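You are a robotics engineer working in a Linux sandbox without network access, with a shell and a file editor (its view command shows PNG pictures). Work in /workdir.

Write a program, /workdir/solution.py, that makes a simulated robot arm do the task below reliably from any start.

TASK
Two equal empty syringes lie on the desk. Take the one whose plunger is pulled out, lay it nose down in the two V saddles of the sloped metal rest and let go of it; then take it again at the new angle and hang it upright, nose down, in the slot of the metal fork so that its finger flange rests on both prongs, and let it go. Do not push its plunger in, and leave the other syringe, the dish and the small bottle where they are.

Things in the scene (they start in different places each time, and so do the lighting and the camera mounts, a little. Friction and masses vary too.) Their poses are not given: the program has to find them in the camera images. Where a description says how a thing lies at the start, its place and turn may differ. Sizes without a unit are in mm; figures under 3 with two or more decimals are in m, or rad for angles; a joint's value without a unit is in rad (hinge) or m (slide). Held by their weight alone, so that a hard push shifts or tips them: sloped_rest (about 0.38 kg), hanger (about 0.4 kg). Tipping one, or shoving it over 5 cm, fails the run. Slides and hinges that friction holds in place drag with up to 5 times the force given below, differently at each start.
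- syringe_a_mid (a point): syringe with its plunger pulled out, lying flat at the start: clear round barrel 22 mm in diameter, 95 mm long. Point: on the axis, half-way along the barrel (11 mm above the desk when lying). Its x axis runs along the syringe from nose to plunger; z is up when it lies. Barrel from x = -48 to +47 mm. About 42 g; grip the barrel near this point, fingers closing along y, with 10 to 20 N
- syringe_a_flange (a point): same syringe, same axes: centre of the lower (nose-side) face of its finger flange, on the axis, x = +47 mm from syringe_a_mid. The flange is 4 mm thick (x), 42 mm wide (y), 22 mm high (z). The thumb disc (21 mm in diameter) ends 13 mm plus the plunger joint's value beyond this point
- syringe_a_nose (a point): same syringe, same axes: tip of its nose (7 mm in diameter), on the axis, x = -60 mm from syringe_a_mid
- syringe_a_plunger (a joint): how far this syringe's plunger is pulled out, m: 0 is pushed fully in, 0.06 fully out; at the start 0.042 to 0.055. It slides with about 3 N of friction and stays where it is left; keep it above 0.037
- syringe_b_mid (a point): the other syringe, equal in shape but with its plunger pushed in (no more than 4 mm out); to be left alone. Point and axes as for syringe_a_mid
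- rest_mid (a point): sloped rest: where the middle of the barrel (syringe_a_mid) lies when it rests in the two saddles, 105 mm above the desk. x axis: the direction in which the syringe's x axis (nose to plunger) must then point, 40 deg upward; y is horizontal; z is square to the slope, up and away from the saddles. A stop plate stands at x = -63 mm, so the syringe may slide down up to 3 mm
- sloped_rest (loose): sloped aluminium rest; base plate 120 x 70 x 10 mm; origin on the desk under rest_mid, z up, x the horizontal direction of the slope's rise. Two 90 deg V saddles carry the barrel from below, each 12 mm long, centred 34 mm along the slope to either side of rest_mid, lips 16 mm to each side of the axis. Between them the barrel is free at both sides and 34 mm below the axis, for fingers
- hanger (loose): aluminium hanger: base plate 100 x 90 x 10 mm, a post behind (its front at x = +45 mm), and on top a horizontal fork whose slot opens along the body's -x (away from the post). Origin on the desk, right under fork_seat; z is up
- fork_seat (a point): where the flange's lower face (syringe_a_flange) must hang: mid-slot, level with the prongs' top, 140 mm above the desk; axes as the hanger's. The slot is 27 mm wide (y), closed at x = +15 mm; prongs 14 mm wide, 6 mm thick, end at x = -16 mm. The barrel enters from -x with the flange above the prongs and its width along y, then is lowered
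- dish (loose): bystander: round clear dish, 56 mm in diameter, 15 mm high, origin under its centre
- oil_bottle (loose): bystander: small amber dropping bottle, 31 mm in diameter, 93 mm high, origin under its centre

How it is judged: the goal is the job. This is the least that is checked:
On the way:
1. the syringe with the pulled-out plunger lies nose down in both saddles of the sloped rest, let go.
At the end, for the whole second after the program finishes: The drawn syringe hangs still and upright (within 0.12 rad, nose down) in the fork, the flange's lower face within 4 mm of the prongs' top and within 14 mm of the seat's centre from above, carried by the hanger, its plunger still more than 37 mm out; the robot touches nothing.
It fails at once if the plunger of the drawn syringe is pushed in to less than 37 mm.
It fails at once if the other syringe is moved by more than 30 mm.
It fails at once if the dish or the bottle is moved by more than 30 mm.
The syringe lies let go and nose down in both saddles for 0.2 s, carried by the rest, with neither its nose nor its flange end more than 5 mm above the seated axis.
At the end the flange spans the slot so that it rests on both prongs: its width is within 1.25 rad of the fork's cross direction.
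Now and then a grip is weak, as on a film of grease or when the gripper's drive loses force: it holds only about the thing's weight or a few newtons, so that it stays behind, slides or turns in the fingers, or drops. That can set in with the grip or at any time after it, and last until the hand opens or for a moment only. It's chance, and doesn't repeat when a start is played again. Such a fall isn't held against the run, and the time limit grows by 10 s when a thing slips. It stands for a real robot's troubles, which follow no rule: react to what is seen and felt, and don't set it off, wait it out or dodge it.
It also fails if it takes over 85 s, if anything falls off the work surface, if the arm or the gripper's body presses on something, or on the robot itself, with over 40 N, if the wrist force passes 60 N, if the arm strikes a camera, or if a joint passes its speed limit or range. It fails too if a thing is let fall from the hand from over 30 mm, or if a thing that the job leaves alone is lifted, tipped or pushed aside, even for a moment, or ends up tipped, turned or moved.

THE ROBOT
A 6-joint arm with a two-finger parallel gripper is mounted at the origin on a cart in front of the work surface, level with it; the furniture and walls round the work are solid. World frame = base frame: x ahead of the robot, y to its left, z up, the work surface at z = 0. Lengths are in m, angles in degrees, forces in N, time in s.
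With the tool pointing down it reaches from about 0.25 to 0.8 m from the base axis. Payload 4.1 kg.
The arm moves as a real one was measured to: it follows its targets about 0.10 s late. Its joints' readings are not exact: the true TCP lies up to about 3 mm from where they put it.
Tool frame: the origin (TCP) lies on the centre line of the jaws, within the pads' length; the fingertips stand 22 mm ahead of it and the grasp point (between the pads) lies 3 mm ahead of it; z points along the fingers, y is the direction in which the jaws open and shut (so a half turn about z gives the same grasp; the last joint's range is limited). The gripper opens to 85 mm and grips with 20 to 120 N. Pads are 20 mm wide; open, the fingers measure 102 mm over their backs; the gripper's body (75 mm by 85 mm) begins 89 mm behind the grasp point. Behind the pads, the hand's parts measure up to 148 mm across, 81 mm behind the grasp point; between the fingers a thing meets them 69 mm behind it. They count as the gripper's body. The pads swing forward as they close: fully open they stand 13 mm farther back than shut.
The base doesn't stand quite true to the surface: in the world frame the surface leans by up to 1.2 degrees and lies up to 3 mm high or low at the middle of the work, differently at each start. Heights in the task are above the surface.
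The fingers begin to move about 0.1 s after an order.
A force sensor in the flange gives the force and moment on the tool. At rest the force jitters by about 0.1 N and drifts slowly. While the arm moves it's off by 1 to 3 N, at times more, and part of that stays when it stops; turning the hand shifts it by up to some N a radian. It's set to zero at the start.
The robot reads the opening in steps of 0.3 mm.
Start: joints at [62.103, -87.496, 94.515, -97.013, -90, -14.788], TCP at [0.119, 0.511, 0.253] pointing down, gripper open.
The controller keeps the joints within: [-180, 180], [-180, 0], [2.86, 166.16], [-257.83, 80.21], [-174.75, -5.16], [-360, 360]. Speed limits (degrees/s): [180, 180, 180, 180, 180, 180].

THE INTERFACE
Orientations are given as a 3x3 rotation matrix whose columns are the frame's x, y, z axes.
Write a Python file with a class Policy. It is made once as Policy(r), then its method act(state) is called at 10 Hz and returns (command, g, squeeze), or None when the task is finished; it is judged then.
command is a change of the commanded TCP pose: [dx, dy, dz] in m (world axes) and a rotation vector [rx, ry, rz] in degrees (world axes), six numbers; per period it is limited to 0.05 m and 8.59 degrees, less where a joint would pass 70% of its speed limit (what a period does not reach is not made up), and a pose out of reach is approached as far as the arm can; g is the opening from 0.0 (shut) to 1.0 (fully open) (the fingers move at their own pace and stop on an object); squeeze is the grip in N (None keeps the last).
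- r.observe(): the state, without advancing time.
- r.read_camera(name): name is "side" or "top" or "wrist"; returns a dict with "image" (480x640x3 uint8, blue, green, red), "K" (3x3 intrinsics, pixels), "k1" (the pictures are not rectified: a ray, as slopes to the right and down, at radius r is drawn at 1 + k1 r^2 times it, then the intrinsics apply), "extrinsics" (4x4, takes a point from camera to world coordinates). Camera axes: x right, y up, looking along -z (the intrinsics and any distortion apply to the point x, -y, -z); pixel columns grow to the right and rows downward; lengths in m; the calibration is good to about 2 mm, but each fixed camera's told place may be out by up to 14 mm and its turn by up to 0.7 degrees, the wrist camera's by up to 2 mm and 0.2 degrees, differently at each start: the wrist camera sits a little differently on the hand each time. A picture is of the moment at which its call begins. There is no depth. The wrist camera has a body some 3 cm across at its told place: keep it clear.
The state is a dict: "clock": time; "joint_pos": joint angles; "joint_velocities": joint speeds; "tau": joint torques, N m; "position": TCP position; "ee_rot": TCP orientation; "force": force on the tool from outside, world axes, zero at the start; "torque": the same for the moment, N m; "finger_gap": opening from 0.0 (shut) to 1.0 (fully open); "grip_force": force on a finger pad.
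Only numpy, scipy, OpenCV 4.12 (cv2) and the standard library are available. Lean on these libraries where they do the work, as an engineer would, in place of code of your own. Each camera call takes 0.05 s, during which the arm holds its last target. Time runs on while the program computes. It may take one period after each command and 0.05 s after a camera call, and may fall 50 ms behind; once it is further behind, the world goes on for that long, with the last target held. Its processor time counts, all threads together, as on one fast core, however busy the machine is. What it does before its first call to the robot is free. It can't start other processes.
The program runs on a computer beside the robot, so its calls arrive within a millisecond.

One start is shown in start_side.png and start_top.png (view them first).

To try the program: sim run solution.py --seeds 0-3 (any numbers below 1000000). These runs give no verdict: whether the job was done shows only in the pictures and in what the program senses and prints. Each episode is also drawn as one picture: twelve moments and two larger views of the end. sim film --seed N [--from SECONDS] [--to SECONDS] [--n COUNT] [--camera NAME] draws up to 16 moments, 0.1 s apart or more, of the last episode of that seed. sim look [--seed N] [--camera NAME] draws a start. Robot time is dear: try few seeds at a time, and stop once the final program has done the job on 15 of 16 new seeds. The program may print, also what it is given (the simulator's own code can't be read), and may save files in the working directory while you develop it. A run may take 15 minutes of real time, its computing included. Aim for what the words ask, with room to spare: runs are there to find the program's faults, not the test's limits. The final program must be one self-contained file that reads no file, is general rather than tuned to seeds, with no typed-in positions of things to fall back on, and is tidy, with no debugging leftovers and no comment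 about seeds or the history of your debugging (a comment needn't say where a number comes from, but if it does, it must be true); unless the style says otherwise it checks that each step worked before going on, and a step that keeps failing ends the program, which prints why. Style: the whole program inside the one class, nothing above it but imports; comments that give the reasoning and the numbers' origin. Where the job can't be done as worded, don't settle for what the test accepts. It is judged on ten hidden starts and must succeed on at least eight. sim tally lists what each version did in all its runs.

View /workdir/start_side.png

View /workdir/start_top.png

```bash
cd /workdir; ls -la; sim --help; nproc; python3 -V
```

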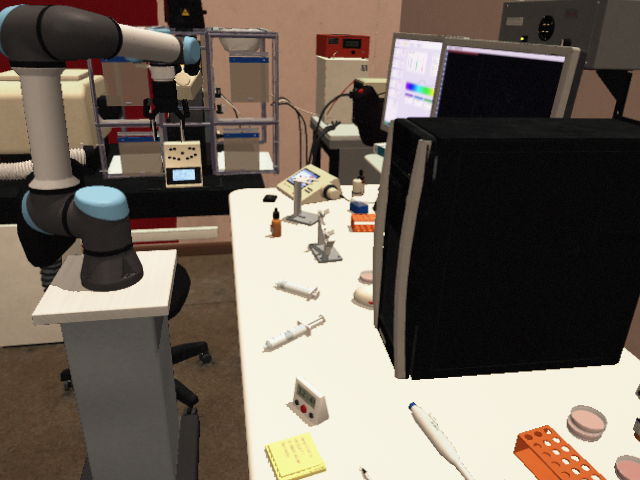

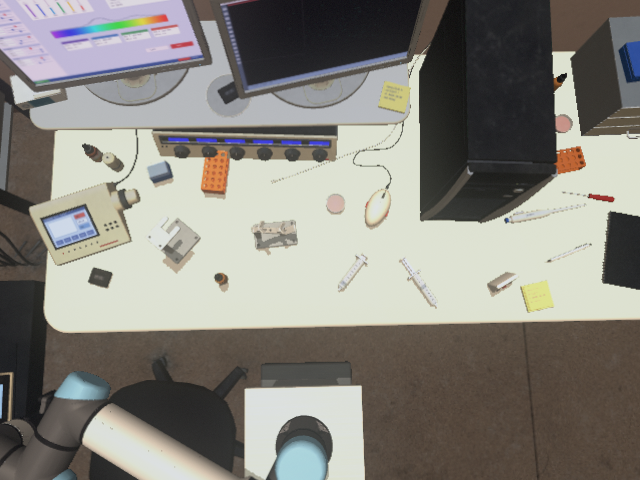

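```text
total 816
drwxr-xr-x  3 agent agent   4096 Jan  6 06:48 .
drwxr-xr-x 23 root  root    4096 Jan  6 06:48 ..
drwxr-xr-x  2 agent agent   4096 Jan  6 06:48 pics
-rw-r--r--  1 agent agent 440449 Jan  1  1970 start_side.png
-rw-r--r--  1 agent agent 377731 Jan  1  1970 start_top.png
usage: sim [-h] {run,look,film,tally} ...

positional arguments:
  {run,look,film,tally}

options:
  -h, --help            show this help message and exit
4
Python 3.13.15
```

```bash
cd /workdir; for c in run look film tally; do sim $c --help; done; ls pics; for s in 1 2 3 4 5 6; do sim look --seed $s --camera top; done; python3 -c "import cv2,scipy,numpy;print(cv2.__version__,scipy.__version__,numpy.__version__)"; python3 -c "import matplotlib"
```

```text
usage: sim run [-h] [--seeds SEEDS] [--film] program

positional arguments:
  program

options:
  -h, --help     show this help message and exit
  --seeds SEEDS
  --film
usage: sim look [-h] [--seed SEED] [--camera CAMERA]

options:
  -h, --help       show this help message and exit
  --seed SEED
  --camera CAMERA
usage: sim film [-h] [--seed SEED] [--from START] [--to STOP] [--n N]
                [--camera CAMERA]

options:
  -h, --help       show this help message and exit
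  --seed SEED
  --from START
  --to STOP
  --n N
  --camera CAMERA
usage: sim tally [-h] [program]

positional arguments:
  program

options:
  -h, --help  show this help message and exit
picture: /workdir/pics/look_1.png
picture: /workdir/pics/look_2.png
picture: /workdir/pics/look_3.png
picture: /workdir/pics/look_4.png
picture: /workdir/pics/look_5.png
picture: /workdir/pics/look_6.png
4.12.0 1.16.1 2.3.5
Traceback (most recent call last):
  File "<string>", line 1, in <module>
    import matplotlib
ModuleNotFoundError: No module named 'matplotlib'
```

```bash
cd /workdir; python3 -c "
import cv2,numpy as np
I=[cv2.imread(f'pics/look_{i}.png') for i in range(1,7)]
print(I[0].shape)
cv2.imwrite('m.png',np.vstack([np.hstack(I[i:i+2]) for i in (0,2,4)]))"
```

View /workdir/m.png

```text
(480, 640, 3)
```

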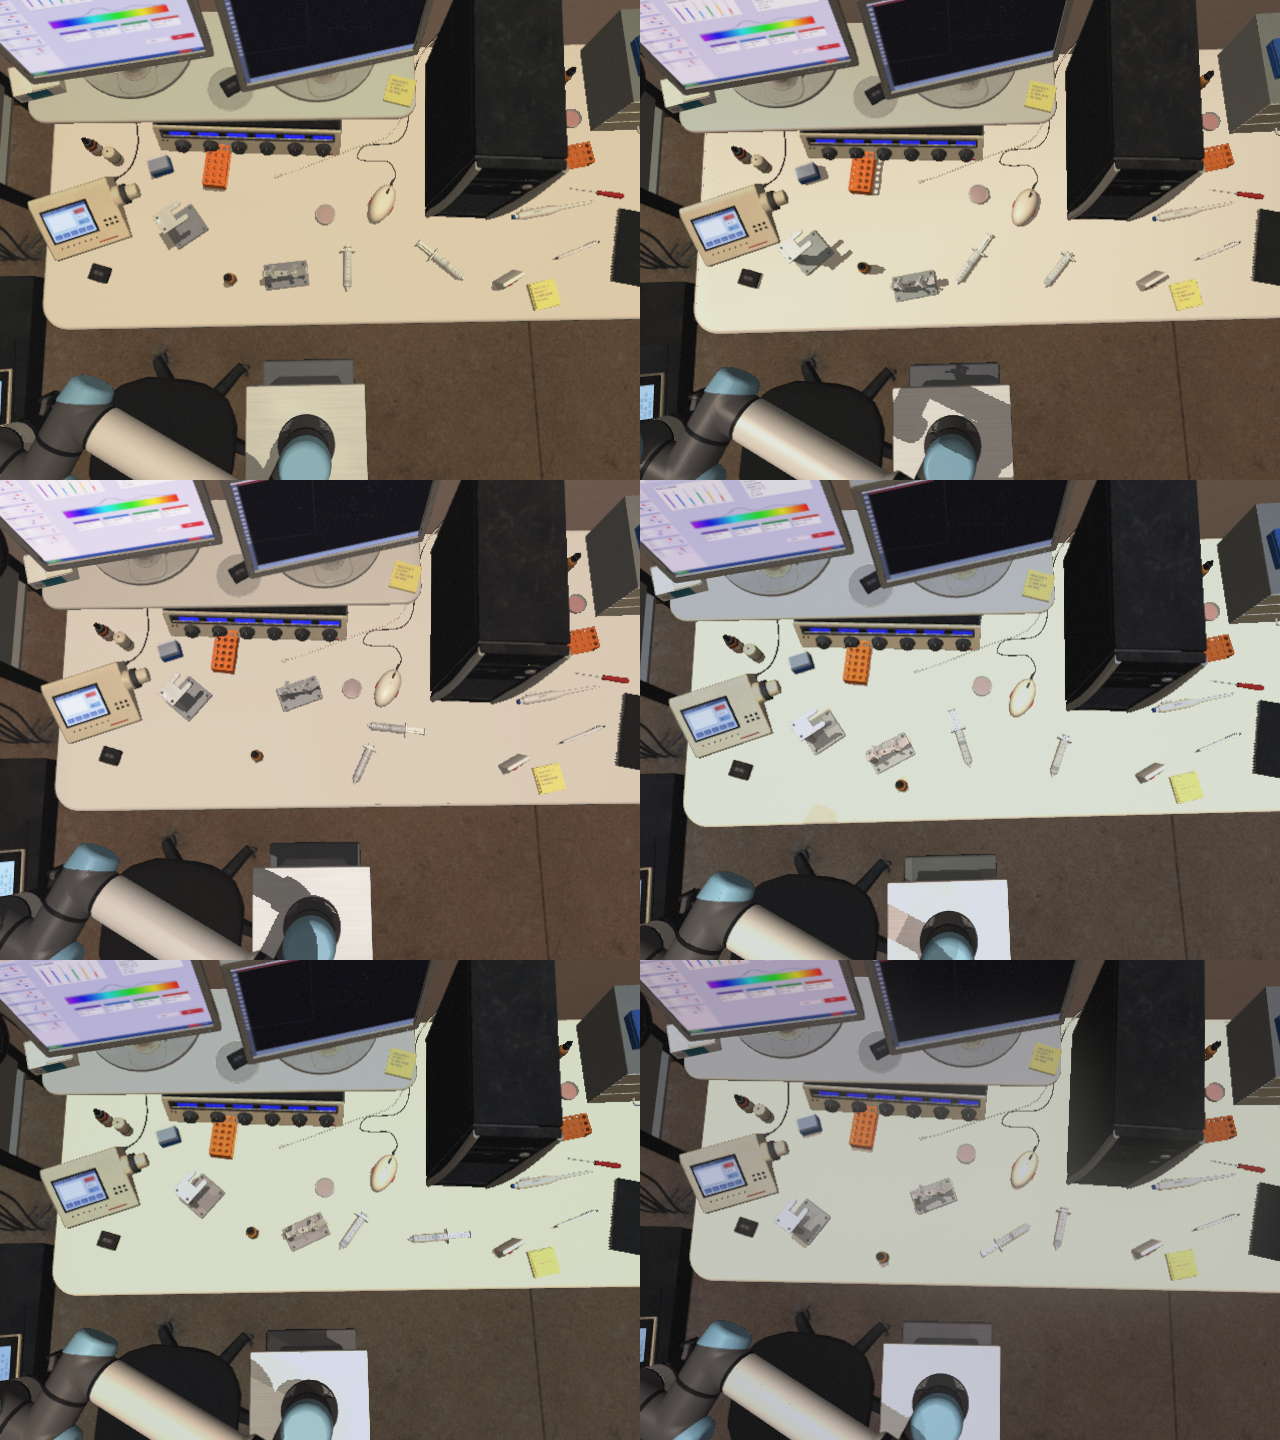

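```bash
cd /workdir; mkdir -p data; cat > p0.py <<'E'
import numpy as np, pickle, time, os
class Policy:
    def __init__(s,r):
        s.r=r
    def act(s,st):
        np.set_printoptions(precision=4,suppress=True)
        print(st)
        d={n:s.r.read_camera(n) for n in ('top','side','wrist')}
        for n in d: print(n,d[n]['K'],d[n]['k1'],d[n]['extrinsics'])
        d['st']=st
        pickle.dump(d,open('/workdir/data/p0.pkl','wb'))
        return None
E
sim run p0.py --seeds 0; sim look --seed 0 --camera wrist
```

```text
seed 0: ran (1.45 s)
  peaks (forces smoothed over 0.04 s; joint_speed as a share of its limit): {'wrist_N': 0.03, 'joint_speed': 0.0}
  printed:
    {'clock': 0.0, 'joint_pos': array([ 62.1029, -87.4962,  94.5153, -97.0132, -90.0002, -14.7885]), 'joint_velocities': array([ 0.1153, -0.0623, -0.1877, -0.101 , -0.1583,  0.0012]), 'tau': array([  0.0289, -25.4185, -22.918 ,  -2.5299,  -0.0207,   0.011 ]), 'position': array([0.1191, 0.5113, 0.2532]), 'ee_rot': array([[ 0.2268,  0.9739, -0.    ],
           [ 0.9739, -0.2268, -0.0001],
           [-0.0001, -0.    , -1.    ]]), 'force': array([0., 0., 0.]), 'torque': array([-0.    , -0.0006,  0.0004]), 'grip_force': 0.0, 'finger_gap': 0.9983606557377049}
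    top [[504.9207   0.     317.3148]
     [  0.     504.9207 243.149 ]
     [  0.       0.       1.    ]] 0.013916163700434053 [[-0.0031  0.9849 -0.1731  0.3222]
     [-1.     -0.0047 -0.0087 -0.0283]
     [-0.0094  0.1731  0.9849  1.4066]
     [ 0.      0.      0.      1.    ]]
    side [[509.0486   0.     321.0766]
     [  0.     509.0486 232.9488]
     [  0.       0.       1.    ]] -0.021710072391048052 [[ 0.9788  0.102  -0.1776  0.2936]
     [-0.2025  0.3529 -0.9135 -1.2364]
     [-0.0306  0.9301  0.3661  0.5883]
     [ 0.      0.      0.      1.    ]]
    wrist [[414.2622   0.     319.1048]
     [  0.     414.2622 238.4448]
     [  0.       0.       1.    ]] -0.009877549525412433 [[ 0.9739  0.2202  0.0548  0.1201]
     [-0.2269  0.9446  0.2372  0.587 ]
     [ 0.0005 -0.2435  0.9699  0.4189]
     [ 0.      0.      0.      1.    ]]
1 run
picture: /workdir/pics/look_7.png
```

View /workdir/pics/look_7.png

```bash
cd /workdir; ls pics; for s in $(seq 7 30); do sim look --seed $s --camera top; done | tail -1;  python3 -c "
import cv2,numpy as np
I=[cv2.imread(f'pics/look_{i}.png')[130:330,110:530] for i in range(8,32)]
cv2.imwrite('m.png',np.vstack([np.hstack(I[i:i+4]) for i in range(0,24,4)]))"
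```

View /workdir/m.png

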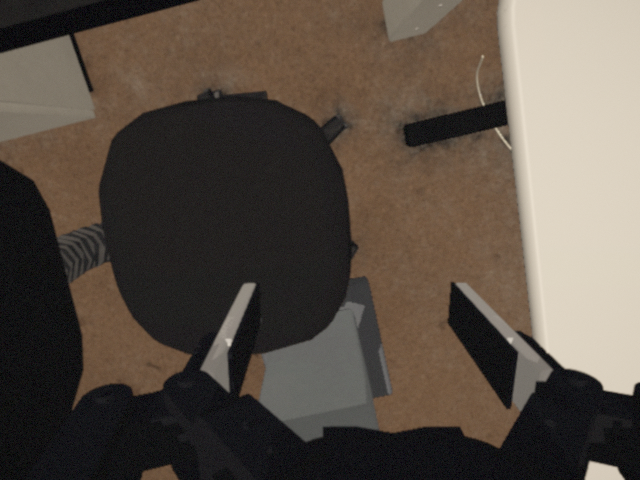

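```text
look_1.png
look_2.png
look_3.png
look_4.png
look_5.png
look_6.png
look_7.png
picture: /workdir/pics/look_31.png
```

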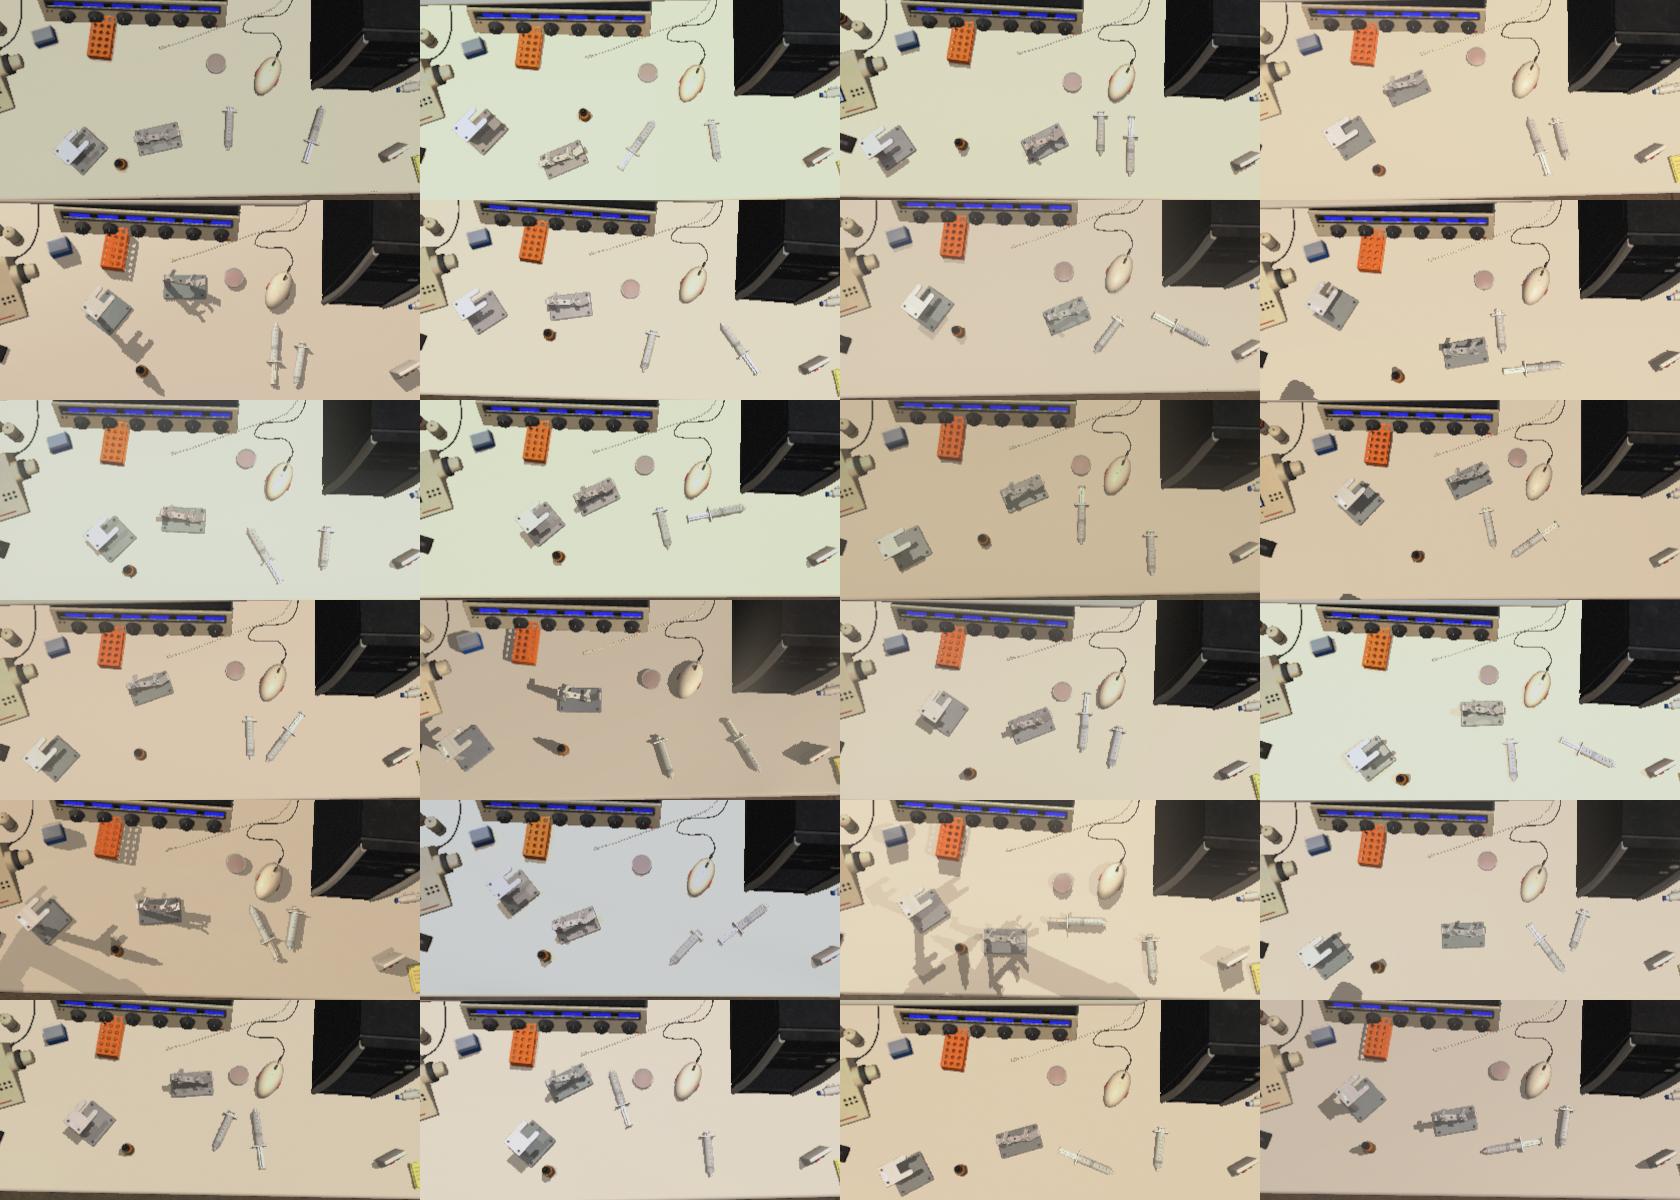

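```bash
cd /workdir; cat > k.py <<'E'
import numpy as np, pickle, cv2
np.set_printoptions(precision=4,suppress=True)
d=pickle.load(open('data/p0.pkl','rb')); st=d['st']
def fk(q,p):
    d1,a2,a3,d4,d5,d6=p
    T=np.eye(4)
    for t,dd,a,al in zip(q,(d1,0,0,d4,d5,d6),(0,a2,a3,0,0,0),(np.pi/2,0,0,np.pi/2,-np.pi/2,0)):
        c,s,ca,sa=np.cos(t),np.sin(t),np.cos(al),np.sin(al)
        T=T@np.array([[c,-s*ca,s*sa,a*c],[s,c*ca,-c*sa,a*s],[0,sa,ca,dd],[0,0,0,1]])
    return T
q=np.radians(st['joint_pos'])
print(fk(q,(.1625,-.425,-.3922,.1333,.0997,.0996)));print(fk(q,(.089159,-.425,-.39225,.10915,.09465,.0823)))
T=np.eye(4);T[:3,:3]=st['ee_rot'];T[:3,3]=st['position'];print(T)
print(np.linalg.inv(T)@d['wrist']['extrinsics'])
c=d['top']
def bp(u,v,z):
    r=c['extrinsics'][:3,:3]@np.array([(u-c['K'][0,2])/c['K'][0,0],-(v-c['K'][1,2])/c['K'][0,0],-1]);o=c['extrinsics'][:3,3]
    return o+r*(z-o[2])/r[2]
for n,u,v,z in [('a',420,283,.01),('b',352,273,.01),('rest',275,236,.01),('hanger',178,240,.01),('pc',421,220,0),('pc',485,222,0),('edge',300,326,0),('mouse',377,208,.02),('amp',250,158,0.03),('meter',130,240,0.0),('timer',500,285,0),('rack',215,192,.03)]: print(n,bp(u,v,z))
E
python3 k.py
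```

```text
[[-0.9739  0.2268  0.     -0.1197]
 [ 0.2268  0.9739  0.0001 -0.5109]
 [-0.      0.0001 -1.      0.4396]
 [ 0.      0.      0.      1.    ]]
[[-0.9739  0.2268  0.     -0.1387]
 [ 0.2268  0.9739  0.0001 -0.4952]
 [-0.      0.0001 -1.      0.3835]
 [ 0.      0.      0.      1.    ]]
[[ 0.2268  0.9739 -0.      0.1191]
 [ 0.9739 -0.2268 -0.0001  0.5113]
 [-0.0001 -0.     -1.      0.2532]
 [ 0.      0.      0.      1.    ]]
[[-0.0001  0.9699  0.2434  0.074 ]
 [ 1.      0.0002 -0.0004 -0.0161]
 [-0.0005  0.2434 -0.9699 -0.1658]
 [ 0.      0.      0.      1.    ]]
a [ 0.4544 -0.2994  0.01  ]
b [ 0.483 -0.112  0.01 ]
rest [0.5887 0.1033 0.01  ]
hanger [0.5785 0.3768 0.01  ]
pc [ 0.6349 -0.3111  0.    ]
pc [ 0.6281 -0.4923 -0.    ]
edge [0.3383 0.0326 0.    ]
mouse [ 0.6657 -0.1846  0.02  ]
amp [0.812  0.1755 0.03  ]
meter [0.581  0.5165 0.    ]
timer [ 0.4489 -0.523   0.    ]
rack [0.7122 0.2724 0.03  ]
```

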